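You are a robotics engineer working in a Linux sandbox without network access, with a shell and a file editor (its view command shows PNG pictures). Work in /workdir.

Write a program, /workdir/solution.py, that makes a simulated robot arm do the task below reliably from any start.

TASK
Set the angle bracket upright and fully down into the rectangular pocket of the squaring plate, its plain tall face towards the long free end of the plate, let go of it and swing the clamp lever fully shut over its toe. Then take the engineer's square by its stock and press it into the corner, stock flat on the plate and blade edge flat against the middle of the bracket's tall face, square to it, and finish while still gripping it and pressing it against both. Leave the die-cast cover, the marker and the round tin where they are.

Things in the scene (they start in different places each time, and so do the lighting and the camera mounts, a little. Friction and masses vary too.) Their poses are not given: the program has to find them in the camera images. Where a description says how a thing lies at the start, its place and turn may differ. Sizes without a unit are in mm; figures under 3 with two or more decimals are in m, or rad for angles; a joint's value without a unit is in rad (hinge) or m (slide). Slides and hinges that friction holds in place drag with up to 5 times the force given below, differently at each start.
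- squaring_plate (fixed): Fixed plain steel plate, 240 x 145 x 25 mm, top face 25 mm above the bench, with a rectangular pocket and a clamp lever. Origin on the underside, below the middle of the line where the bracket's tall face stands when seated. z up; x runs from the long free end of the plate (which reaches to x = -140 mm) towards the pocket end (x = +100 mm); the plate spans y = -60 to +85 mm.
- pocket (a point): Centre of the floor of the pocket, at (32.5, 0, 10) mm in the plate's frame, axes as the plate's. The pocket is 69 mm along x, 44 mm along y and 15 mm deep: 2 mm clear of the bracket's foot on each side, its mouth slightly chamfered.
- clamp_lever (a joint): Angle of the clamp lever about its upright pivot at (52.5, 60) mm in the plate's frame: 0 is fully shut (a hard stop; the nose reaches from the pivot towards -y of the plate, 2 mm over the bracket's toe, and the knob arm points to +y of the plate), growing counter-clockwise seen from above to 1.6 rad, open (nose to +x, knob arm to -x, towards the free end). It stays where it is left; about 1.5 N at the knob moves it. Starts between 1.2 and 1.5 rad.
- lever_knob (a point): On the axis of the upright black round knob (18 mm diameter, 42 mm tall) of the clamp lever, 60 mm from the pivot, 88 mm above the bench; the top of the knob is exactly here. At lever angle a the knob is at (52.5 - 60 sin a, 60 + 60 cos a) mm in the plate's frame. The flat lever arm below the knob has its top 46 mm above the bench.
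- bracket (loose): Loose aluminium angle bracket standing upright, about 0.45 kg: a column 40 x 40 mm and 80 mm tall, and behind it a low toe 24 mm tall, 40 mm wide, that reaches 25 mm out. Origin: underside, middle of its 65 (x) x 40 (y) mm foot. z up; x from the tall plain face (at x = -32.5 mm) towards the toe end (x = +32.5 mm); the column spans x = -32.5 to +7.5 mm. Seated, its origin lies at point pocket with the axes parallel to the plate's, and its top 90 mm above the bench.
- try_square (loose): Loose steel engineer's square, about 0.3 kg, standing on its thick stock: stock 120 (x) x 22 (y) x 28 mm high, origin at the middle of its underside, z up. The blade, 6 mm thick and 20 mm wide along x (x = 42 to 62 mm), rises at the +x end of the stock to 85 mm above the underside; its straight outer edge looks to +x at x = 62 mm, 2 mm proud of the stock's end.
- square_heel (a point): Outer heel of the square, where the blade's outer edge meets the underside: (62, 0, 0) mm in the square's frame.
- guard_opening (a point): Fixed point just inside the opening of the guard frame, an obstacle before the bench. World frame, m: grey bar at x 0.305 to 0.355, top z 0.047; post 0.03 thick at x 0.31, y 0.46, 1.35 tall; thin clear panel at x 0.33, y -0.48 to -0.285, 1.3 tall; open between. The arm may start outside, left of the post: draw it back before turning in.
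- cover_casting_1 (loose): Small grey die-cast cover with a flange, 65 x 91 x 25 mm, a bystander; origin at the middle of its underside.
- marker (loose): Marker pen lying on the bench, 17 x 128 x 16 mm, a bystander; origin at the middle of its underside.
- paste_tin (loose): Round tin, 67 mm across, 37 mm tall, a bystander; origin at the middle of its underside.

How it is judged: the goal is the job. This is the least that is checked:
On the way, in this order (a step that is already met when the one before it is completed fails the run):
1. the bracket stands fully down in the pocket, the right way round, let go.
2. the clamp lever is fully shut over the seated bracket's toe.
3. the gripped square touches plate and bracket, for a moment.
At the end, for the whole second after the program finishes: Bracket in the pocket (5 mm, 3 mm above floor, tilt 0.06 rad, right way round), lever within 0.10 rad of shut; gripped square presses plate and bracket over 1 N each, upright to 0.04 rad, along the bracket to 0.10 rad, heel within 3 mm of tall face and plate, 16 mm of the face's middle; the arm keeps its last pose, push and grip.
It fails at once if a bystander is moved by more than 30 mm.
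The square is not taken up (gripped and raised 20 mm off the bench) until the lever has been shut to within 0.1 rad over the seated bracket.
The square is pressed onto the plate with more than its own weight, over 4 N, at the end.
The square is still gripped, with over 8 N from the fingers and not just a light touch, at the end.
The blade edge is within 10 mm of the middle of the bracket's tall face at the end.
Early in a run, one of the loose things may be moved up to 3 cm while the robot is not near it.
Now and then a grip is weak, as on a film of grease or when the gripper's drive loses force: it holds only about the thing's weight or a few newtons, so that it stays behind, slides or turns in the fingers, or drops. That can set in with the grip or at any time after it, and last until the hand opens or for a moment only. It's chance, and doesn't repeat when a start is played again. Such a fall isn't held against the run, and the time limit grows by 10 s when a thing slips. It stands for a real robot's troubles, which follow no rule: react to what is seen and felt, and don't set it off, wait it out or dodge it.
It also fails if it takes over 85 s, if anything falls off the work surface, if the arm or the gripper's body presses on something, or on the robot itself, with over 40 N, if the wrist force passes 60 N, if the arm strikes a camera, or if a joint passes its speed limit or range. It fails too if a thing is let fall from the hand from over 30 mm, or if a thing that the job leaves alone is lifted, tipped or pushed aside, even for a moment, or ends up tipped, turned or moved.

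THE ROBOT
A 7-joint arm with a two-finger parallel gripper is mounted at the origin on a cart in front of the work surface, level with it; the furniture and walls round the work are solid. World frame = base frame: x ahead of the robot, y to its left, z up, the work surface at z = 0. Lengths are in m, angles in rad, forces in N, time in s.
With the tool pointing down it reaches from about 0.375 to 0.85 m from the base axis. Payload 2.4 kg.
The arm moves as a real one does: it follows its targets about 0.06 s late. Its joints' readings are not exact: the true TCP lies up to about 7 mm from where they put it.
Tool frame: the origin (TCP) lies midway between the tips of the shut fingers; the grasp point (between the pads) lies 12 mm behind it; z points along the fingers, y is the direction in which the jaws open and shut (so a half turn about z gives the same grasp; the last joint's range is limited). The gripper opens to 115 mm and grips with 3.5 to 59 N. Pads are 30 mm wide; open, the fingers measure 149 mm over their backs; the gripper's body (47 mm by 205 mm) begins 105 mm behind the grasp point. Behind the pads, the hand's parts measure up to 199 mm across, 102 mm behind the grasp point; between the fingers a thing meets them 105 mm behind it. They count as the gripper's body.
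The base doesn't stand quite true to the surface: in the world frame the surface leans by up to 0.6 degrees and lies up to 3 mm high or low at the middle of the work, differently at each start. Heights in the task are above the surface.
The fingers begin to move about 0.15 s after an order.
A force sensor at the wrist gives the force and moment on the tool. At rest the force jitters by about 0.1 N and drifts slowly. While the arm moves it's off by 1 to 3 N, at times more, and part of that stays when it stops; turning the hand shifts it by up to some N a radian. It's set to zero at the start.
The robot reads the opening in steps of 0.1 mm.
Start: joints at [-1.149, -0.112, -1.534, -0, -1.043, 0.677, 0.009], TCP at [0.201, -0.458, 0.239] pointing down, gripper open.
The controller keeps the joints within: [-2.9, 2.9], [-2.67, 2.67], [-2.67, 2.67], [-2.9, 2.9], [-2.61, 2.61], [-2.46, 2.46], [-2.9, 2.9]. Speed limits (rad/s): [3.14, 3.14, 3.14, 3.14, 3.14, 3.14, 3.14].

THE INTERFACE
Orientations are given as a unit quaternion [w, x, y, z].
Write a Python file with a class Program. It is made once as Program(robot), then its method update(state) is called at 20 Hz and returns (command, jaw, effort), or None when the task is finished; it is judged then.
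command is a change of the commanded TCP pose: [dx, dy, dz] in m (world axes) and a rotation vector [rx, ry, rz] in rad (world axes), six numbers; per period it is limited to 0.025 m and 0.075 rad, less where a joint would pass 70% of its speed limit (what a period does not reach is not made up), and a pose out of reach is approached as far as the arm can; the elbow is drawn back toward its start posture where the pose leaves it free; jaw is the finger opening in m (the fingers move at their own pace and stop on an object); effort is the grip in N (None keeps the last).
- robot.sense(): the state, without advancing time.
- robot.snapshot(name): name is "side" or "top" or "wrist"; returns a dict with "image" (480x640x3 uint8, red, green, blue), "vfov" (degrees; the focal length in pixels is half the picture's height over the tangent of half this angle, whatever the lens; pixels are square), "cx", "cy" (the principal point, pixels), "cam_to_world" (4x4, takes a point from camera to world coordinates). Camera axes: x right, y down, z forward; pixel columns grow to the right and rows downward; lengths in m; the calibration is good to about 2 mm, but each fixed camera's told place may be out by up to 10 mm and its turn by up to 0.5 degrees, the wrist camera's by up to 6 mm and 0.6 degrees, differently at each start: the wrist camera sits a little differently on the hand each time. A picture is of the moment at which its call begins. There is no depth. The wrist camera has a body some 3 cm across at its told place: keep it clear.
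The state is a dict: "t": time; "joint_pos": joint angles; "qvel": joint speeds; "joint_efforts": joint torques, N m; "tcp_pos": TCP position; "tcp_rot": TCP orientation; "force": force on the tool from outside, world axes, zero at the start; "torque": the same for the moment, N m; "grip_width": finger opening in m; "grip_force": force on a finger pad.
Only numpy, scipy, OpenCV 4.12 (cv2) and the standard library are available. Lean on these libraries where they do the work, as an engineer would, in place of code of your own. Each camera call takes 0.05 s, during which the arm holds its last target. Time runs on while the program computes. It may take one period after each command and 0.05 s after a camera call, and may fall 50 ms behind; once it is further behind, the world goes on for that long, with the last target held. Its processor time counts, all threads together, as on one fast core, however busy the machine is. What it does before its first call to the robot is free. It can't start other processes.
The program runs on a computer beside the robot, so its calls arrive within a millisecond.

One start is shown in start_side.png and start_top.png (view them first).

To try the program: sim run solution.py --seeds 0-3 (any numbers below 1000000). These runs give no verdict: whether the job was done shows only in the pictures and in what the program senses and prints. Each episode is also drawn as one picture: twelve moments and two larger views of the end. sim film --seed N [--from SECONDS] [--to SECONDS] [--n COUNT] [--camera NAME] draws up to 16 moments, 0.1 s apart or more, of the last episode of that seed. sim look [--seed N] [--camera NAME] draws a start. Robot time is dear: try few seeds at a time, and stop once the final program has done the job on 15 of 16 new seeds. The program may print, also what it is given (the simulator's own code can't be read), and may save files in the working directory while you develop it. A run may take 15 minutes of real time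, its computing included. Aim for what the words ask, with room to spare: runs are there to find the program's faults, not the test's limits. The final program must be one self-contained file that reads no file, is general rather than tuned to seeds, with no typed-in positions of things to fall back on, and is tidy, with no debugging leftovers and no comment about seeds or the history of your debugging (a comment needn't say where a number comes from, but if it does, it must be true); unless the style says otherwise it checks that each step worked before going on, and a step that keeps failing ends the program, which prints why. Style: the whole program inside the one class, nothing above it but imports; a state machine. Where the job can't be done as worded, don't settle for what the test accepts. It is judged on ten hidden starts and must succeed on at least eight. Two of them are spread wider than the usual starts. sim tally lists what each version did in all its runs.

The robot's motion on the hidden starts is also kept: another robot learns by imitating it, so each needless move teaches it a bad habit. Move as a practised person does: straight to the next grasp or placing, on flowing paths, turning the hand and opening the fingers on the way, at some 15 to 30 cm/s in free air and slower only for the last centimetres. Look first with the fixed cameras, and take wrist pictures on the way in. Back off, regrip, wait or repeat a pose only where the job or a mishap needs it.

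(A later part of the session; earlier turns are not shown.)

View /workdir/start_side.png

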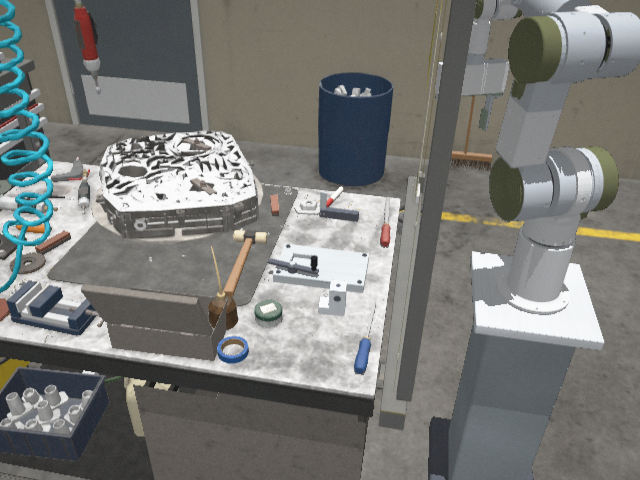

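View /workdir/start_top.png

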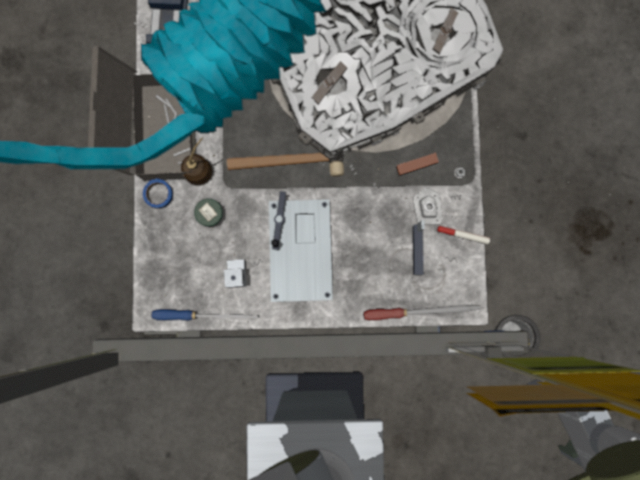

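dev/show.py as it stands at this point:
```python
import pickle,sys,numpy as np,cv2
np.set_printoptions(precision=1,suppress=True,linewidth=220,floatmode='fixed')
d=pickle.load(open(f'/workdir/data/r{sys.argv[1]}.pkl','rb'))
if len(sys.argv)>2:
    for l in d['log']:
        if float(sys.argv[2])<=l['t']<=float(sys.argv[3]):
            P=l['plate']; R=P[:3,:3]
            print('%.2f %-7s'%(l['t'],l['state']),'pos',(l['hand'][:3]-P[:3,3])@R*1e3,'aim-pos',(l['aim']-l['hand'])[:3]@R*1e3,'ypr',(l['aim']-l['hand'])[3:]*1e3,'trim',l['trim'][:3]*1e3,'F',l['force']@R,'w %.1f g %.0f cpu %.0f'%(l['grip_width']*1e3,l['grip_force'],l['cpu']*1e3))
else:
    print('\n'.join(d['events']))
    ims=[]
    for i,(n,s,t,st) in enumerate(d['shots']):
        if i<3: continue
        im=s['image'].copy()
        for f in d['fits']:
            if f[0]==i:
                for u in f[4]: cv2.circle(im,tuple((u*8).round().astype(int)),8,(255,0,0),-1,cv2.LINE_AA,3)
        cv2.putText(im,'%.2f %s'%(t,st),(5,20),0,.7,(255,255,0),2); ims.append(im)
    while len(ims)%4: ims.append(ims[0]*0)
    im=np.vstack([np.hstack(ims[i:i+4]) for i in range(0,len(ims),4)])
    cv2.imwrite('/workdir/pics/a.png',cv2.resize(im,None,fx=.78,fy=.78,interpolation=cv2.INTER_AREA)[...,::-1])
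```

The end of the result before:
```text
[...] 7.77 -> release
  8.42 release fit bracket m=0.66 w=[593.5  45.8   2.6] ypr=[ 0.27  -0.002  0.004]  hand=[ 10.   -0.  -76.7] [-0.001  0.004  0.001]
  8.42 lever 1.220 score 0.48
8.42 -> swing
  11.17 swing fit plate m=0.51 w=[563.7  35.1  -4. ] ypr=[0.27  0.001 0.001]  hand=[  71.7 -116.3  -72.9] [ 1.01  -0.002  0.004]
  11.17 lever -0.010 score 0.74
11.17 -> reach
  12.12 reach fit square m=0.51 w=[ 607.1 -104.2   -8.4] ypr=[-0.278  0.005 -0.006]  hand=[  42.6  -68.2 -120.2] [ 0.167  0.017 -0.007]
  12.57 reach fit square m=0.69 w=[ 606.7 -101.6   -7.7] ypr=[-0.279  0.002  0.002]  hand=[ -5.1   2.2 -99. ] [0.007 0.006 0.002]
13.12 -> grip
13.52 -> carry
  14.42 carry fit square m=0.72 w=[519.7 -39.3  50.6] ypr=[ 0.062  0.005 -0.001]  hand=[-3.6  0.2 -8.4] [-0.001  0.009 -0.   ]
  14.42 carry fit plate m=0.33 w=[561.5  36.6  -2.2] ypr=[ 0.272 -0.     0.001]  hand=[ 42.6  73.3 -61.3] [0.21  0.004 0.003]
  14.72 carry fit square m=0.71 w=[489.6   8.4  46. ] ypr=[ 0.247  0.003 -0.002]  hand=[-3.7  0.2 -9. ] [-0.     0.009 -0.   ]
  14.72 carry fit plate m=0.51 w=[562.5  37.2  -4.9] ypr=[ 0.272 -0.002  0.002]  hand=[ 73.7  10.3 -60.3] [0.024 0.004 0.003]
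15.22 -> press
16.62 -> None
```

View /workdir/pics/a.png

View /workdir/pics/film_21_2.png

```bash
cd /workdir; python3 dev/show.py 2 3.6 11.3
```

```bash
cd /workdir; python3 dev/show.py 2 12 18
```

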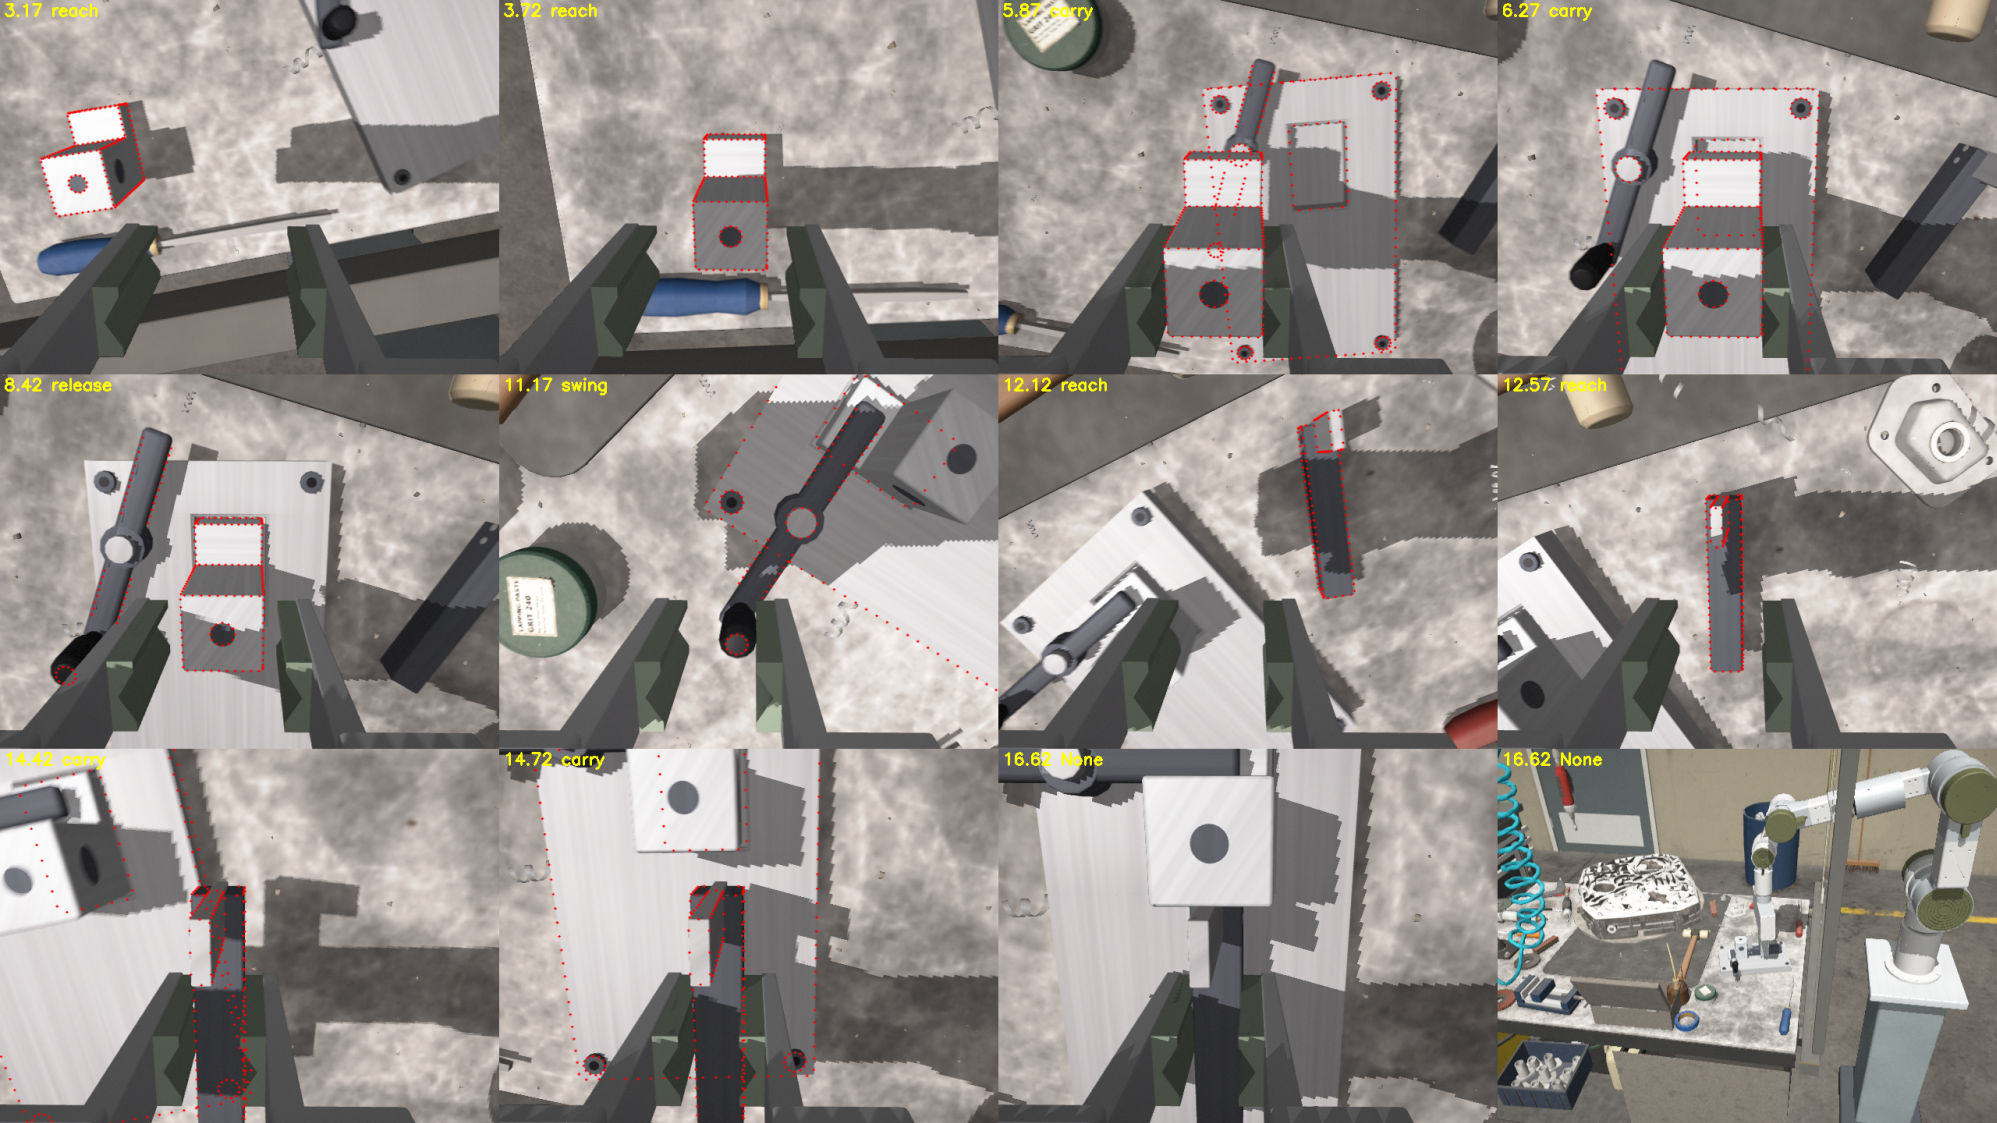

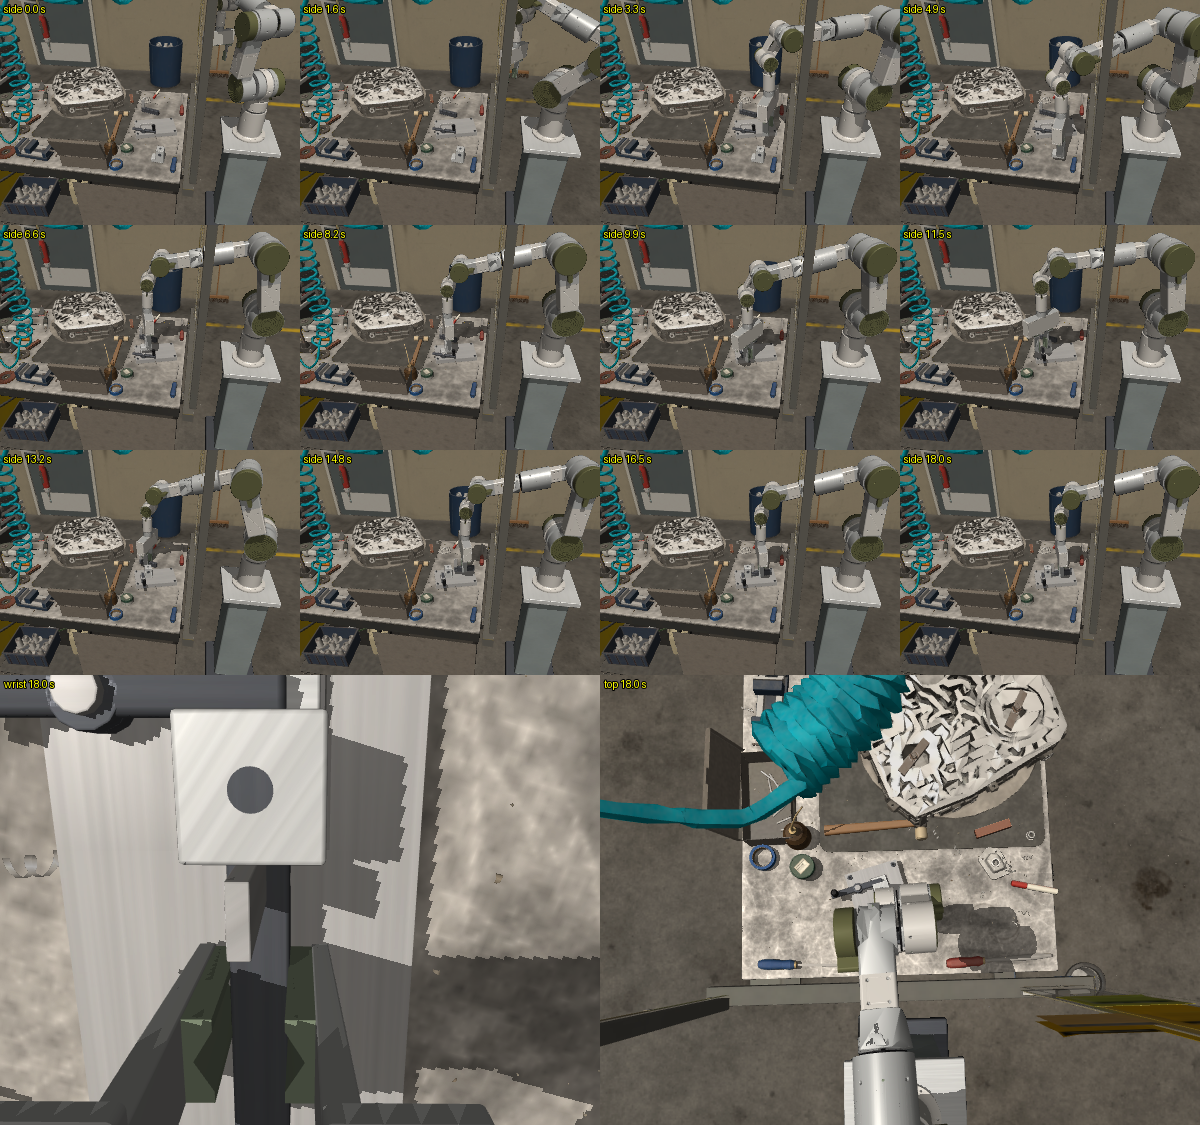

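```text
3.62 reach   pos [-33.4 270.3 110.0] aim-pos [  3.7   5.3 -15.8] ypr [15.3 -5.1  1.3] trim [-1.0  3.3 -3.4] F [-0.3  1.8  0.8] w 63.9 g 0 cpu 0
3.67 reach   pos [-32.4 273.8 102.2] aim-pos [  2.9   2.0 -16.9] ypr [ 6.5 -7.2  2.6] trim [-0.9  3.3 -3.2] F [-0.9  1.0 -0.0] w 63.9 g 0 cpu 0
3.72 reach   pos [-29.8 275.7  95.2] aim-pos [  0.3  -0.0 -18.7] ypr [ 2.5 -3.9  0.6] trim [-0.8  3.3 -3.7] F [0.4 1.4 0.5] w 63.9 g 0 cpu 44
3.82 reach   pos [-30.3 275.3  83.2] aim-pos [  0.7  -0.0 -15.0] ypr [ 2.0 -4.9  1.5] trim [-0.8  3.4 -3.5] F [-1.6  1.3 -0.8] w 63.9 g 0 cpu 0
3.87 reach   pos [-28.9 275.8  79.7] aim-pos [ -0.9  -1.3 -18.7] ypr [ 1.3 -0.7 -1.0] trim [-0.8  3.4 -3.6] F [-1.7  0.8  3.1] w 63.9 g 0 cpu 0
3.92 reach   pos [-24.4 277.3  73.0] aim-pos [ -5.5  -3.7 -17.9] ypr [ 0.6  8.5 -7.8] trim [-1.2  3.1 -3.9] F [3.6 3.5 2.2] w 63.9 g 0 cpu 1
3.97 reach   pos [-26.8 276.3  63.3] aim-pos [ -3.3  -3.4 -13.1] ypr [-0.1  4.6 -4.9] trim [-1.4  2.9 -3.9] F [ 1.9  2.1 -0.4] w 63.9 g 0 cpu 0
4.02 reach   pos [-31.5 275.0  54.4] aim-pos [ 1.3 -2.5 -8.3] ypr [-1.5 -3.5  0.5] trim [-1.2  2.9 -3.8] F [ 0.1  1.4 -2.1] w 63.9 g 0 cpu 0
4.07 reach   pos [-33.6 274.6  48.0] aim-pos [ 3.4 -2.3 -5.5] ypr [-3.1 -6.8  2.6] trim [-0.9  2.8 -3.5] F [ 0.1  0.8 -2.2] w 63.9 g 0 cpu 0
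4.12 grip    pos [-32.8 274.4  44.2] aim-pos [ 2.6 -2.1 -4.6] ypr [-3.3 -4.9  1.5] trim [-0.7  2.7 -3.3] F [-0.7  1.1 -0.2] w 63.9 g 0 cpu 0
4.17 grip    pos [-30.9 274.3  41.7] aim-pos [ 0.7 -2.0 -4.1] ypr [-2.8 -1.5 -0.7] trim [-0.6  2.6 -3.2] F [-0.7  2.0 -0.0] w 63.9 g 0 cpu 0
4.22 grip    pos [-29.8 274.4  39.7] aim-pos [-0.4 -2.1 -3.1] ypr [-2.3  0.4 -2.1] trim [-0.6  2.4 -3.2] F [0.7 1.8 0.0] w 63.9 g 0 cpu 0
4.27 grip    pos [-29.8 274.1  37.8] aim-pos [-0.4 -1.8 -1.5] ypr [-1.8  0.2 -2.0] trim [-0.6  2.3 -3.1] F [ 0.9  1.6 -0.3] w 63.9 g 0 cpu 0
4.32 grip    pos [-30.3 273.7  36.4] aim-pos [ 0.1 -1.4 -0.3] ypr [-1.0 -1.0 -1.5] trim [-0.5  2.2 -3.1] F [ 0.3  1.5 -0.3] w 61.3 g 0 cpu 1
4.37 grip    pos [-30.4 273.4  36.0] aim-pos [ 0.2 -1.0  0.1] ypr [-0.5 -1.4 -1.3] trim [-0.5  2.1 -3.1] F [-0.1  1.4 -0.3] w 56.4 g 0 cpu 0
4.42 grip    pos [-30.0 273.2  36.2] aim-pos [-0.2 -0.9 -0.1] ypr [-0.1 -0.7 -1.7] trim [-0.5  2.0 -3.1] F [-0.1  1.3  0.0] w 50.6 g 0 cpu 1
4.47 grip    pos [-29.5 273.2  36.5] aim-pos [-0.7 -0.9 -0.3] ypr [ 0.2  0.3 -2.3] trim [-0.5  1.9 -3.1] F [0.6 1.9 0.5] w 44.5 g 0 cpu 0
4.52 carry   pos [-29.7 272.8  36.4] aim-pos [-0.6 -0.5  0.1] ypr [ 0.5 -0.1 -1.8] trim [-0.6  1.9 -3.1] F [-0.3  1.1 -1.1] w 39.8 g 45 cpu 2
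4.57 carry   pos [-29.6 272.8  36.4] aim-pos [-0.6 -0.5  1.5] ypr [ 0.8 -0.1 -2.0] trim [-0.6  1.8 -3.2] F [-0.0  1.5  1.6] w 39.8 g 45 cpu 0
4.62 carry   pos [-29.6 272.8  36.4] aim-pos [-0.6 -0.5  4.9] ypr [ 0.7 -0.1 -1.9] trim [-0.6  1.8 -3.2] F [0.1 1.3 1.5] w 39.8 g 45 cpu 0
4.67 carry   pos [-29.6 272.8  36.4] aim-pos [-0.6 -0.5 10.5] ypr [ 0.8 -0.1 -2.0] trim [-0.7  1.7 -3.1] F [-0.0  1.6  1.6] w 39.8 g 45 cpu 0
4.72 carry   pos [-29.9 272.8  36.4] aim-pos [-0.3 -0.5 18.0] ypr [ 0.8 -0.1 -2.2] trim [-0.7  1.7 -2.7] F [ 3.2  1.7 -5.1] w 39.8 g 45 cpu 0
4.77 carry   pos [-33.9 271.7  38.3] aim-pos [ 3.7  0.6 24.9] ypr [ 0.9 -7.6  2.7] trim [-0.4  1.8 -2.2] F [ 2.0  1.9 -8.2] w 39.8 g 45 cpu 0
4.82 carry   pos [-38.7 270.3  44.8] aim-pos [ 8.6  1.8 27.2] ypr [  1.2 -17.2   9.3] trim [ 0.1  2.1 -1.8] F [-2.1  1.6 -8.5] w 39.8 g 45 cpu 0
4.87 carry   pos [-37.9 270.5  55.6] aim-pos [ 7.9  0.3 24.6] ypr [  2.5 -15.9   8.6] trim [ 0.6  2.4 -1.3] F [-2.5  0.6 -6.8] w 39.8 g 45 cpu 0
4.92 carry   pos [-32.1 272.2  68.7] aim-pos [ 2.8 -4.9 18.2] ypr [ 6.0 -5.2  1.1] trim [ 0.7  2.5 -1.2] F [-0.4  1.0 -5.8] w 39.8 g 45 cpu 0
4.97 carry   pos [-26.2 273.1  81.5] aim-pos [ -1.8 -12.4  10.0] ypr [10.5  5.7 -6.7] trim [ 0.5  2.2 -1.4] F [ 0.1  3.0 -3.0] w 39.8 g 45 cpu 1
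5.02 carry   pos [-23.0 271.1  91.4] aim-pos [ -3.1 -20.3   2.7] ypr [ 16.1  10.9 -10.5] trim [ 0.0  1.9 -1.9] F [ 0.8  4.1 -2.7] w 39.8 g 45 cpu 0
5.07 carry   pos [-22.5 264.9  96.9] aim-pos [ -1.3 -26.4  -1.9] ypr [21.6 10.2 -9.9] trim [-0.4  1.5 -2.4] F [ 0.3  4.5 -2.8] w 39.8 g 45 cpu 0
5.12 carry   pos [-22.5 254.7  98.7] aim-pos [  1.3 -29.7  -3.5] ypr [26.3  7.1 -7.5] trim [-0.6  1.3 -2.8] F [-0.4  2.5 -4.7] w 39.8 g 45 cpu 0
5.17 carry   pos [-21.8 241.7  98.8] aim-pos [  3.2 -30.4  -3.4] ypr [29.8  3.8 -4.9] trim [-0.8  1.2 -3.1] F [-2.2  2.0 -6.1] w 39.8 g 45 cpu 0
5.22 carry   pos [-19.0 227.6  99.2] aim-pos [  2.9 -29.7  -2.8] ypr [32.0  4.0 -4.3] trim [-1.0  1.1 -3.4] F [ 0.1  1.1 -6.9] w 39.8 g 45 cpu 0
5.27 carry   pos [-15.2 213.4  99.6] aim-pos [  1.5 -28.4  -0.5] ypr [33.0  6.6 -4.9] trim [-1.3  1.1 -3.7] F [ 2.3  1.7 -3.9] w 39.8 g 45 cpu 1
5.32 carry   pos [-13.4 199.4  99.5] aim-pos [  2.0 -26.4   4.6] ypr [32.7  5.6 -4.1] trim [-1.6  1.1 -4.0] F [ 1.6  1.6 -6.4] w 39.8 g 45 cpu 0
5.37 carry   pos [-13.6 186.0  99.4] aim-pos [  4.3 -24.0  11.9] ypr [31.6  0.5 -2.1] trim [-1.7  1.2 -4.1] F [ 0.8  1.8 -7.6] w 39.8 g 45 cpu 0
5.42 carry   pos [-14.6 173.5 101.4] aim-pos [  7.2 -21.8  18.7] ypr [30.3 -6.7  0.3] trim [-1.5  1.4 -3.9] F [-1.5  2.2 -7.8] w 39.8 g 45 cpu 0
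5.47 carry   pos [-14.1 162.4 107.0] aim-pos [  8.6 -20.8  22.2] ypr [ 29.3 -10.6   1.2] trim [-1.2  1.7 -3.7] F [-1.4  0.7 -7.8] w 39.8 g 45 cpu 0
5.52 carry   pos [-11.4 152.4 115.9] aim-pos [  7.9 -21.4  21.0] ypr [29.0 -9.1  0.4] trim [-1.0  1.8 -3.5] F [-2.7  1.4 -5.9] w 39.8 g 45 cpu 0
5.57 carry   pos [ -7.2 142.9 126.7] aim-pos [  6.0 -23.4  15.8] ypr [29.3 -4.0 -1.2] trim [-0.9  1.9 -3.5] F [-1.1  3.7 -4.2] w 39.8 g 45 cpu 0
5.62 carry   pos [ -2.7 133.0 136.9] aim-pos [  3.8 -25.9   8.8] ypr [30.3  2.1 -2.6] trim [-1.0  1.9 -3.6] F [ 0.3  2.7 -2.5] w 39.8 g 45 cpu 1
5.67 carry   pos [  1.2 122.0 144.5] aim-pos [  2.4 -28.2   2.4] ypr [31.5  7.0 -3.3] trim [-1.2  1.8 -3.8] F [ 1.3  2.1 -4.4] w 39.8 g 45 cpu 0
5.72 carry   pos [  3.7 109.8 149.5] aim-pos [  2.5 -29.6  -2.3] ypr [32.7  9.4 -3.3] trim [-1.4  1.7 -4.2] F [ 1.4  1.6 -2.6] w 39.8 g 45 cpu 0
5.77 carry   pos [  5.5  96.4 152.3] aim-pos [  3.2 -29.9  -5.3] ypr [33.3  9.5 -2.2] trim [-1.6  1.7 -4.7] F [ 0.3  1.1 -1.5] w 39.8 g 45 cpu 0
5.82 carry   pos [  6.9  82.5 152.2] aim-pos [  4.4 -29.3  -6.4] ypr [33.6  7.5 -1.2] trim [-1.7  1.7 -5.1] F [ 1.0  1.8 -4.7] w 39.8 g 45 cpu 0
5.87 carry   pos [ 23.3  69.1 155.3] aim-pos [  5.6 -27.9  -7.5] ypr [33.2  2.8 -0.4] trim [-1.2  1.2 -5.4] F [-1.8 -0.6 -4.8] w 39.8 g 45 cpu 53
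5.97 carry   pos [ 25.4  46.7 150.7] aim-pos [  4.3 -16.6  -8.3] ypr [34.7 -0.0  5.8] trim [-1.3  1.7 -5.4] F [ 0.7 -6.2 -6.8] w 39.8 g 45 cpu 0
6.02 carry   pos [ 25.6  45.8 149.7] aim-pos [  3.5 -25.4 -15.1] ypr [24.4 -5.2 -1.3] trim [-1.0  1.6 -5.5] F [-3.4 12.8 -2.6] w 39.8 g 45 cpu 0
6.07 carry   pos [ 29.7  33.9 146.1] aim-pos [ -2.6 -21.4 -20.8] ypr [22.7  0.4  0.9] trim [-1.0  1.5 -5.7] F [ 1.4  5.6 -0.9] w 39.8 g 45 cpu 0
6.12 carry   pos [ 30.8  18.8 139.6] aim-pos [ -6.1 -12.1 -24.1] ypr [24.7  2.7  5.6] trim [-1.2  1.7 -6.0] F [ 0.6 -3.7 -4.0] w 39.8 g 45 cpu 0
6.17 carry   pos [ 30.0  10.4 131.4] aim-pos [ -7.3  -7.4 -25.1] ypr [20.7  4.2  5.6] trim [-1.5  1.9 -6.3] F [ 1.0 -0.8 -2.8] w 39.8 g 45 cpu 0
6.22 carry   pos [ 27.3   5.5 121.2] aim-pos [ -5.6  -4.5 -22.6] ypr [14.0  3.1  4.7] trim [-1.7  2.1 -6.6] F [ 1.3  1.9 -4.6] w 39.8 g 45 cpu 0
6.27 carry   pos [ 23.2  -0.6 111.2] aim-pos [ -1.6  -0.7 -17.6] ypr [ 9.3 -1.4  4.8] trim [-1.8  2.1 -7.1] F [-1.1 -1.7 -5.6] w 39.8 g 45 cpu 27
6.37 carry   pos [17.2 -1.7 95.8] aim-pos [ 4.3  0.5 -6.0] ypr [  3.7 -11.7   1.9] trim [-1.4  2.3 -6.8] F [-2.2  2.5 -8.2] w 39.8 g 45 cpu 0
6.42 carry   pos [18.9 -0.2 93.6] aim-pos [ 2.5 -0.7 -6.6] ypr [-1.0 -7.5  0.7] trim [-1.2  2.2 -6.7] F [-2.7  3.5 -4.3] w 39.8 g 45 cpu 0
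6.47 carry   pos [24.0 -1.0 90.8] aim-pos [-2.6  0.6 -6.5] ypr [-2.3  3.9  2.5] trim [-1.4  2.2 -6.8] F [ 3.4  3.1 -3.6] w 39.8 g 45 cpu 0
6.52 carry   pos [25.2 -2.2 87.1] aim-pos [-3.8  2.2 -6.2] ypr [-2.8  6.6  4.2] trim [-1.7  2.2 -6.7] F [ 2.4 -0.6 -4.9] w 39.8 g 45 cpu 0
6.57 carry   pos [22.6 -1.2 83.5] aim-pos [-1.3  1.3 -6.0] ypr [-2.5  0.7  2.7] trim [-1.8  2.2 -6.6] F [ 0.5  1.4 -5.0] w 39.8 g 45 cpu 0
6.62 carry   pos [20.6  0.2 79.5] aim-pos [ 0.6  0.0 -5.2] ypr [-1.4 -3.5  0.6] trim [-1.7  2.2 -6.4] F [-1.4  2.1 -5.3] w 39.8 g 45 cpu 1
6.67 carry   pos [20.3  0.1 75.4] aim-pos [ 1.0  0.1 -3.2] ypr [ 0.2 -3.8  0.1] trim [-1.6  2.2 -6.2] F [-1.0  1.6 -5.8] w 39.8 g 45 cpu 0
6.72 seat    pos [20.3 -0.2 71.7] aim-pos [ 0.9  0.4 -0.9] ypr [ 1.0 -3.4  0.5] trim [-1.6  2.2 -6.2] F [ 1.2  1.3 -6.5] w 39.8 g 45 cpu 0
6.77 seat    pos [20.1  0.3 68.9] aim-pos [ 1.2 -0.1  0.6] ypr [ 0.8 -4.1  0.0] trim [-1.6  2.2 -6.2] F [ 1.1  2.1 -5.8] w 39.8 g 45 cpu 0
6.82 seat    pos [19.7  0.5 67.2] aim-pos [ 1.6 -0.3  1.1] ypr [ 0.8 -5.1 -0.3] trim [-1.6  2.2 -6.2] F [ 0.6  2.4 -5.1] w 39.8 g 45 cpu 0
6.87 seat    pos [19.9  0.0 66.2] aim-pos [1.4 0.1 0.9] ypr [ 1.2 -4.6  0.2] trim [-1.6  2.2 -6.2] F [-0.1  1.6 -4.5] w 39.8 g 45 cpu 0
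6.92 seat    pos [20.7 -0.1 65.5] aim-pos [0.6 0.3 0.6] ypr [ 1.3 -2.6  0.6] trim [-1.6  2.2 -6.2] F [ 0.1  1.4 -4.2] w 39.8 g 45 cpu 0
6.97 seat    pos [21.2  0.1 64.6] aim-pos [0.1 0.1 0.4] ypr [ 1.1 -1.5  0.5] trim [-1.6  2.2 -6.2] F [ 0.5  2.1 -4.6] w 39.8 g 45 cpu 0
7.02 seat    pos [21.1 -0.0 63.6] aim-pos [0.2 0.2 0.3] ypr [ 1.2 -1.8  0.6] trim [-1.6  2.2 -6.2] F [ 0.4  1.9 -4.6] w 39.8 g 45 cpu 0
7.07 seat    pos [20.7 -0.2 62.4] aim-pos [0.6 0.4 0.4] ypr [ 1.4 -2.5  0.6] trim [-1.6  2.2 -6.2] F [-0.2  1.7 -4.7] w 39.8 g 45 cpu 0
7.12 seat    pos [20.5  0.1 61.0] aim-pos [0.8 0.1 0.6] ypr [ 1.3 -3.0  0.4] trim [-1.6  2.2 -6.2] F [ 0.5  1.8 -4.7] w 39.8 g 45 cpu 1
7.17 seat    pos [20.4  0.3 59.7] aim-pos [ 0.9 -0.1  0.7] ypr [ 1.1 -3.2  0.3] trim [-1.6  2.2 -6.2] F [ 0.3  1.9 -4.8] w 39.8 g 45 cpu 0
7.22 seat    pos [20.4  0.3 58.5] aim-pos [ 0.8 -0.1  0.8] ypr [ 0.9 -3.3  0.3] trim [-1.6  2.2 -6.2] F [ 0.1  2.0 -4.8] w 39.8 g 45 cpu 0
7.27 seat    pos [20.5  0.5 57.4] aim-pos [ 0.8 -0.3  0.9] ypr [ 0.7 -3.2  0.4] trim [-1.6  2.2 -6.2] F [-0.1  1.5 -4.2] w 39.8 g 45 cpu 0
7.32 seat    pos [20.6  0.6 56.2] aim-pos [ 0.7 -0.4  0.9] ypr [ 0.5 -3.1  0.4] trim [-1.6  2.2 -6.2] F [-0.6  1.8 -4.9] w 39.8 g 45 cpu 0
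7.37 seat    pos [20.5  0.7 55.1] aim-pos [ 0.7 -0.5  1.0] ypr [ 0.3 -3.2  0.3] trim [-1.6  2.2 -6.2] F [-0.2  2.1 -4.8] w 39.8 g 45 cpu 0
7.42 seat    pos [20.5  0.8 54.0] aim-pos [ 0.8 -0.6  1.1] ypr [ 0.2 -3.3  0.4] trim [-1.6  2.2 -6.2] F [ 0.1  1.6 -4.8] w 39.8 g 45 cpu 0
7.47 seat    pos [20.5  0.8 52.9] aim-pos [ 0.8 -0.7  1.2] ypr [ 0.1 -3.4  0.3] trim [-1.6  2.2 -6.2] F [ 0.1  1.5 -4.8] w 39.8 g 45 cpu 0
7.52 seat    pos [20.5  1.0 51.9] aim-pos [ 0.8 -0.8  1.2] ypr [ 0.2 -3.4 -0.0] trim [-1.6  2.2 -6.2] F [ 0.3  2.0 -5.0] w 39.8 g 45 cpu 0
7.57 seat    pos [20.5  1.1 50.9] aim-pos [ 0.7 -0.9  1.2] ypr [ 0.1 -3.3 -0.0] trim [-1.6  2.2 -6.2] F [ 0.1  1.9 -4.5] w 39.8 g 45 cpu 1
7.62 seat    pos [20.7  1.1 50.4] aim-pos [ 0.6 -0.9  0.8] ypr [ 0.2 -3.2 -0.1] trim [-1.6  2.2 -6.2] F [-0.8  2.3 -3.1] w 39.8 g 45 cpu 0
7.67 seat    pos [21.0  0.9 50.4] aim-pos [ 0.3 -0.7  0.8] ypr [ 0.0 -2.8  0.2] trim [-1.6  2.2 -6.2] F [-1.6  2.0  2.7] w 39.8 g 45 cpu 0
7.72 seat    pos [21.0  0.9 50.4] aim-pos [ 0.3 -0.7  1.8] ypr [-0.1 -2.9  0.2] trim [-1.6  2.2 -6.2] F [-2.2  2.0  9.3] w 39.8 g 45 cpu 0
7.77 release pos [21.0  0.9 50.3] aim-pos [ 0.3 -0.7  1.8] ypr [-0.1 -2.9  0.2] trim [-1.6  2.2 -6.2] F [-2.4  2.0  8.9] w 39.8 g 45 cpu 0
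7.82 release pos [21.0  0.9 50.3] aim-pos [ 0.3 -0.7  1.8] ypr [-0.1 -2.9  0.2] trim [-1.6  2.2 -6.2] F [-2.4  2.0  9.2] w 39.8 g 45 cpu 0
7.87 release pos [21.0  0.9 50.3] aim-pos [ 0.3 -0.7  1.8] ypr [-0.1 -2.9  0.1] trim [-1.6  2.2 -6.2] F [-2.5  2.1  9.0] w 39.8 g 45 cpu 1
7.92 release pos [21.0  0.9 50.3] aim-pos [ 0.3 -0.7  1.8] ypr [-0.1 -2.9  0.2] trim [-1.6  2.2 -6.2] F [-2.5  2.0  9.1] w 39.8 g 45 cpu 0
7.97 release pos [22.4  0.7 49.7] aim-pos [-1.1 -0.5  2.5] ypr [0.1 0.7 0.9] trim [-1.6  2.2 -6.2] F [1.4 1.1 0.2] w 42.5 g 0 cpu 0
8.02 release pos [21.6  0.8 49.0] aim-pos [-0.3 -0.6  3.5] ypr [ 0.2 -1.0  0.5] trim [-1.7  2.2 -6.0] F [-0.2  1.7 -0.3] w 47.5 g 0 cpu 1
8.07 release pos [21.8  0.7 49.3] aim-pos [-0.5 -0.5  4.6] ypr [ 0.2 -0.4  0.6] trim [-1.7  2.1 -5.8] F [-0.7  2.2  0.5] w 51.7 g 0 cpu 0
8.12 release pos [22.7  0.6 49.8] aim-pos [-1.4 -0.4  7.5] ypr [0.1 1.5 1.0] trim [-1.8  2.1 -5.5] F [1.0 1.7 0.9] w 53.1 g 0 cpu 1
8.17 release pos [21.9  0.8 49.5] aim-pos [-0.6 -0.6 13.4] ypr [ 0.1 -0.1  0.7] trim [-1.8  2.0 -5.2] F [-0.3  1.5  0.2] w 53.7 g 0 cpu 0
8.22 release pos [20.4  1.1 49.4] aim-pos [ 0.9 -0.9 21.1] ypr [ 0.3 -3.3 -0.1] trim [-1.7  2.0 -4.7] F [ 1.4  1.2 -1.6] w 53.9 g 0 cpu 0
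8.27 release pos [15.7  2.0 52.4] aim-pos [ 5.5 -1.8 26.8] ypr [  0.3 -13.6  -2.3] trim [-1.3  1.9 -4.3] F [-1.7  2.3 -3.2] w 54.0 g 0 cpu 0
8.32 release pos [14.5  2.3 60.2] aim-pos [ 6.6 -1.8 27.6] ypr [ -0.4 -16.6  -2.9] trim [-0.8  1.9 -3.8] F [-1.5  2.6 -2.1] w 54.0 g 0 cpu 0
8.37 release pos [17.6  1.7 72.0] aim-pos [ 3.1  0.3 23.3] ypr [ -2.4 -10.1  -1.5] trim [-0.5  1.9 -3.3] F [-0.8  1.8 -0.6] w 54.0 g 0 cpu 0
8.42 swing   pos [21.8  0.8 84.8] aim-pos [-2.0  4.5 16.1] ypr [-6.1 -0.5  0.4] trim [-0.6  1.9 -2.9] F [1.2 0.5 1.1] w 54.0 g 0 cpu 25
8.52 swing   pos [ 26.9   1.4 101.6] aim-pos [-8.8  9.2  2.6] ypr [-10.3  13.5   2.8] trim [-1.0  1.8 -3.3] F [2.1 1.0 3.7] w 54.0 g 0 cpu 0
8.57 swing   pos [ 23.5   3.4 102.1] aim-pos [-7.7 14.4  3.6] ypr [-13.0   8.1   1.5] trim [-1.3  1.9 -3.5] F [ 2.5 -1.0 -1.7] w 54.0 g 0 cpu 0
8.62 swing   pos [ 17.2   9.3 103.8] aim-pos [-4.0 16.8  2.2] ypr [-16.1  -3.1  -1.2] trim [-1.3  1.9 -3.5] F [-3.2  0.5 -2.7] w 54.0 g 0 cpu 0
8.67 swing   pos [ 17.1  16.9 107.5] aim-pos [-6.6 17.8 -1.5] ypr [-19.6   1.7  -1.3] trim [-1.3  1.8 -3.7] F [1.7 1.7 0.6] w 54.0 g 0 cpu 0
8.72 swing   pos [ 15.7  25.6 109.6] aim-pos [-7.9 17.7 -3.6] ypr [-21.6   3.7  -1.7] trim [-1.4  1.7 -4.0] F [1.6 1.2 0.3] w 51.4 g 0 cpu 0
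8.77 swing   pos [ 12.0  34.9 109.3] aim-pos [-6.9 17.0 -3.3] ypr [-22.7   1.6  -2.7] trim [-1.5  1.5 -4.3] F [ 0.4  1.7 -0.3] w 46.3 g 0 cpu 0
8.82 swing   pos [  8.1  44.2 108.2] aim-pos [-5.6 16.0 -2.4] ypr [-23.2  -1.0  -3.6] trim [-1.4  1.3 -4.4] F [-0.3  1.0 -0.2] w 40.6 g 0 cpu 0
8.87 swing   pos [  4.9  53.1 107.5] aim-pos [-4.8 14.7 -2.8] ypr [-22.4  -2.1  -4.0] trim [-1.3  1.1 -4.6] F [-0.6  1.6  0.3] w 36.3 g 0 cpu 0
8.92 swing   pos [  2.6  61.7 107.3] aim-pos [-4.3 12.1 -5.3] ypr [-20.0  -1.5  -4.3] trim [-1.2  0.9 -4.7] F [-0.5  2.4 -0.2] w 34.8 g 0 cpu 0
8.97 swing   pos [  0.8  69.7 106.8] aim-pos [-3.8  8.1 -9.6] ypr [-16.4  -0.1  -4.6] trim [-1.1  0.6 -4.8] F [-0.7  2.3  0.2] w 34.3 g 0 cpu 0
9.02 swing   pos [ -0.2  76.2 105.1] aim-pos [ -3.4   3.6 -14.8] ypr [-12.3   1.7  -4.8] trim [-1.1  0.3 -5.0] F [-0.9  2.9  1.3] w 34.0 g 0 cpu 0
9.07 swing   pos [ -1.5  80.3 101.0] aim-pos [ -2.4   0.2 -18.9] ypr [-8.5  2.3 -4.3] trim [-1.2  0.1 -5.3] F [0.5 2.3 1.5] w 34.0 g 0 cpu 0
9.12 swing   pos [-3.3 81.7 94.5] aim-pos [ -0.6  -0.9 -20.2] ypr [-5.7  1.4 -2.8] trim [-1.1 -0.1 -5.5] F [-0.4  2.2  0.8] w 34.0 g 0 cpu 0
9.17 swing   pos [-3.6 81.2 86.4] aim-pos [ -0.0   0.5 -18.7] ypr [-6.9  2.1 -1.0] trim [-1.1 -0.2 -5.7] F [-0.2  0.7  0.1] w 34.0 g 0 cpu 0
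9.22 swing   pos [-3.3 80.2 76.8] aim-pos [  0.3   3.4 -13.5] ypr [-16.1   2.5   0.3] trim [-1.2 -0.2 -5.8] F [ 1.9  1.0 -1.7] w 34.0 g 0 cpu 1
9.27 swing   pos [-5.2 80.2 67.3] aim-pos [ 3.2  6.4 -6.3] ypr [-35.4  -2.5   1.2] trim [-1.1 -0.0 -5.6] F [ 0.5  0.6 -2.2] w 34.0 g 0 cpu 0
9.32 swing   pos [-7.2 81.5 60.1] aim-pos [6.9 8.7 0.0] ypr [-62.0  -8.6   1.9] trim [-0.8  0.2 -5.3] F [-0.6  0.4 -1.9] w 31.4 g 0 cpu 1
9.37 swing   pos [-7.1 84.3 56.6] aim-pos [9.0 9.9 3.4] ypr [-89.4 -11.1   2.3] trim [-0.5  0.4 -4.9] F [-0.4  1.4 -1.2] w 26.3 g 0 cpu 0
9.42 swing   pos [-5.6 86.9 55.8] aim-pos [10.3 11.2  4.2] ypr [-110.0  -10.4    4.4] trim [-0.1  0.7 -4.6] F [-1.7 -0.7  3.1] w 22.2 g 1 cpu 0
9.47 swing   pos [-3.5 90.7 55.2] aim-pos [11.1 11.0  4.8] ypr [-121.3   -9.5    5.2] trim [ 0.2  1.0 -4.2] F [-1.3 -1.6  2.1] w 20.9 g 1 cpu 0
9.52 swing   pos [-0.8 95.1 55.1] aim-pos [11.7  9.9  4.9] ypr [-126.1   -9.0    5.2] trim [ 0.5  1.3 -3.8] F [-3.1 -1.5 -0.4] w 20.3 g 1 cpu 0
9.57 swing   pos [ 1.9 99.0 55.2] aim-pos [12.4  9.1  4.8] ypr [-127.8   -9.4    5.9] trim [ 0.9  1.6 -3.4] F [-1.0 -1.2 -1.7] w 20.1 g 1 cpu 0
9.62 swing   pos [  4.8 102.5  55.3] aim-pos [13.3  8.4  4.7] ypr [-128.6  -10.2    7.0] trim [ 1.2  1.8 -3.0] F [-3.6 -0.6 -2.0] w 20.1 g 1 cpu 0
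9.67 swing   pos [  8.5 105.8  55.5] aim-pos [13.6  7.7  4.5] ypr [-129.4   -9.7    7.6] trim [ 1.6  2.1 -2.7] F [-2.2  0.2 -0.8] w 20.0 g 1 cpu 0
9.72 swing   pos [ 12.7 108.8  55.8] aim-pos [13.5  6.9  4.2] ypr [-130.1   -8.7    7.9] trim [ 1.9  2.3 -2.3] F [-2.1 -1.0 -0.8] w 20.0 g 1 cpu 0
9.77 swing   pos [ 17.0 111.4  56.1] aim-pos [13.4  6.1  3.9] ypr [-130.6   -7.7    8.1] trim [ 2.2  2.5 -2.0] F [-3.0 -0.7 -1.9] w 20.0 g 1 cpu 0
9.82 swing   pos [ 21.5 113.9  56.3] aim-pos [13.4  5.3  3.7] ypr [-131.2   -6.9    8.2] trim [ 2.5  2.7 -1.7] F [-3.4 -1.0 -2.4] w 20.0 g 1 cpu 0
9.87 swing   pos [ 26.0 116.1  56.5] aim-pos [13.4  4.3  3.5] ypr [-131.7   -6.1    8.3] trim [ 2.7  2.9 -1.4] F [-3.3  0.7 -1.6] w 20.0 g 1 cpu 0
9.92 swing   pos [ 30.7 117.9  56.7] aim-pos [13.2  3.3  3.3] ypr [-129.5   -5.3    8.4] trim [ 3.0  3.0 -1.2] F [-3.9 -0.1 -0.8] w 20.0 g 1 cpu 0
9.97 swing   pos [ 35.4 119.4  56.8] aim-pos [12.3  2.4  3.2] ypr [-120.0   -4.5    8.3] trim [ 3.2  3.1 -0.9] F [-3.4 -0.3  0.3] w 20.0 g 1 cpu 0
10.02 swing   pos [ 40.2 120.6  56.9] aim-pos [10.4  1.5  3.1] ypr [-100.3   -3.7    8.0] trim [ 3.4  3.2 -0.7] F [-3.3  1.9  0.4] w 20.0 g 1 cpu 0
10.07 swing   pos [ 44.7 121.5  57.0] aim-pos [7.2 0.7 3.0] ypr [-50.0  -2.8   7.3] trim [ 3.4  3.2 -0.7] F [-2.8  0.4  0.7] w 20.0 g 1 cpu 0
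10.12 swing   pos [ 48.2 121.9  57.1] aim-pos [4.9 0.2 2.9] ypr [-17.4  -2.0   6.4] trim [ 3.4  3.2 -0.7] F [-2.2  0.4 -1.0] w 20.0 g 1 cpu 0
10.17 swing   pos [ 50.3 122.1  57.1] aim-pos [4.1 0.1 2.9] ypr [-8.9 -1.5  5.7] trim [ 3.4  3.2 -0.7] F [-1.8  0.7 -0.9] w 20.0 g 1 cpu 0
10.22 swing   pos [ 51.3 121.9  57.5] aim-pos [4.3 0.2 2.5] ypr [-7.0 -1.5  6.2] trim [ 3.4  3.2 -0.7] F [-2.8  0.1 -1.8] w 20.0 g 1 cpu 0
10.27 swing   pos [ 52.8 121.8  58.2] aim-pos [4.0 0.4 1.8] ypr [-6.2 -1.1  5.9] trim [ 3.4  3.2 -0.7] F [-2.8 -0.6 -5.1] w 20.0 g 3 cpu 0
10.32 swing   pos [ 52.9 121.6  58.5] aim-pos [5.2 0.5 1.5] ypr [-6.3 -2.4  8.4] trim [ 3.4  3.2 -0.7] F [-5.4 -1.0 -5.4] w 20.0 g 3 cpu 0
10.37 swing   pos [ 52.9 121.7  58.5] aim-pos [6.5 0.5 1.5] ypr [-6.2 -4.1 11.1] trim [ 3.4  3.2 -0.7] F [-7.3 -0.9 -4.0] w 20.1 g 4 cpu 0
10.42 swing   pos [ 52.9 121.7  58.5] aim-pos [7.7 0.5 1.5] ypr [-6.1 -5.5 13.6] trim [ 3.4  3.2 -0.7] F [-8.8 -1.0 -3.5] w 20.1 g 4 cpu 0
10.47 swing   pos [ 52.9 121.7  58.4] aim-pos [9.0 0.5 1.6] ypr [-6.0 -7.1 16.1] trim [ 3.4  3.2 -0.7] F [-10.1  -0.7  -2.3] w 20.1 g 5 cpu 0
10.52 swing   pos [ 52.9 121.7  58.4] aim-pos [10.2  0.5  1.6] ypr [-5.9 -8.6 18.7] trim [ 3.4  3.2 -0.7] F [-11.2  -0.8  -0.9] w 20.1 g 5 cpu 0
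10.57 swing   pos [ 52.9 121.7  58.4] aim-pos [8.2 0.5 1.6] ypr [ -5.8 -10.2  21.2] trim [ 3.4  3.2 -0.7] F [-12.7  -0.7   0.0] w 20.1 g 6 cpu 1
10.62 swing   pos [ 52.9 121.7  58.3] aim-pos [8.2 0.5 1.7] ypr [ -5.6 -11.4  23.2] trim [ 3.4  3.2 -0.7] F [-13.8  -0.4   3.5] w 20.1 g 6 cpu 0
10.67 swing   pos [ 52.9 121.7  58.4] aim-pos [8.2 0.5 1.6] ypr [ -5.8 -11.1  22.8] trim [ 3.4  3.2 -0.7] F [-13.1  -0.7  -2.3] w 20.1 g 6 cpu 0
10.72 swing   pos [ 52.9 121.7  58.2] aim-pos [8.2 0.4 1.8] ypr [ -5.8 -11.3  23.1] trim [ 3.4  3.2 -0.7] F [-13.1  -0.6   4.9] w 20.1 g 6 cpu 0
10.77 swing   pos [ 52.9 121.7  58.4] aim-pos [8.2 0.5 1.6] ypr [ -5.7 -11.2  22.9] trim [ 3.4  3.2 -0.7] F [-13.2  -0.6  -0.0] w 20.1 g 6 cpu 0
10.82 swing   pos [ 54.1 122.3  58.4] aim-pos [ 7.1 -0.2  1.6] ypr [ -5.7 -10.7  20.1] trim [ 3.4  3.2 -0.7] F [-10.8   1.7   0.2] w 22.9 g 4 cpu 0
10.87 swing   pos [ 56.7 122.7  58.7] aim-pos [ 4.4 -0.5  1.6] ypr [-6.9 -7.2 14.9] trim [ 3.8  3.3 -0.6] F [-5.9  0.6 -1.5] w 27.8 g 2 cpu 0
10.92 swing   pos [ 59.4 122.4  59.3] aim-pos [ 1.7 -0.2  2.5] ypr [-6.6 -3.8  9.8] trim [ 3.9  3.3 -0.5] F [-4.1  0.7 -0.4] w 31.8 g 2 cpu 0
10.97 swing   pos [ 60.3 122.2  59.6] aim-pos [ 0.8 -0.1  5.6] ypr [-6.1 -2.7  8.0] trim [ 4.0  3.3 -0.5] F [-3.6  0.9 -0.1] w 33.3 g 2 cpu 1
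11.02 swing   pos [ 60.5 122.4  59.6] aim-pos [ 0.6 -0.2 11.1] ypr [-6.3 -2.3  7.5] trim [ 4.0  3.3 -0.3] F [-3.2  0.1 -2.1] w 33.7 g 2 cpu 0
11.07 swing   pos [ 60.8 122.1  60.9] aim-pos [ 0.3  0.0 17.5] ypr [-5.7 -1.5  6.4] trim [ 4.0  3.3 -0.0] F [-4.0 -0.6 -4.7] w 33.9 g 2 cpu 0
11.12 swing   pos [ 61.2 121.6  65.3] aim-pos [-0.1  0.6 21.6] ypr [-5.1 -0.0  5.0] trim [4.0 3.4 0.3] F [-5.0 -1.6 -7.0] w 34.0 g 2 cpu 0
11.17 reach   pos [ 60.6 122.8  72.3] aim-pos [-0.4  0.2 21.4] ypr [-4.1  0.7  4.5] trim [4.0 3.4 0.8] F [-5.3 -2.2 -7.4] w 34.0 g 3 cpu 36
11.27 reach   pos [ 66.2 123.3  90.5] aim-pos [-6.6 -2.5 10.0] ypr [ 0.1  7.5 -8.7] trim [3.5 3.3 0.4] F [-1.3  2.3  0.1] w 34.0 g 0 cpu 0
```

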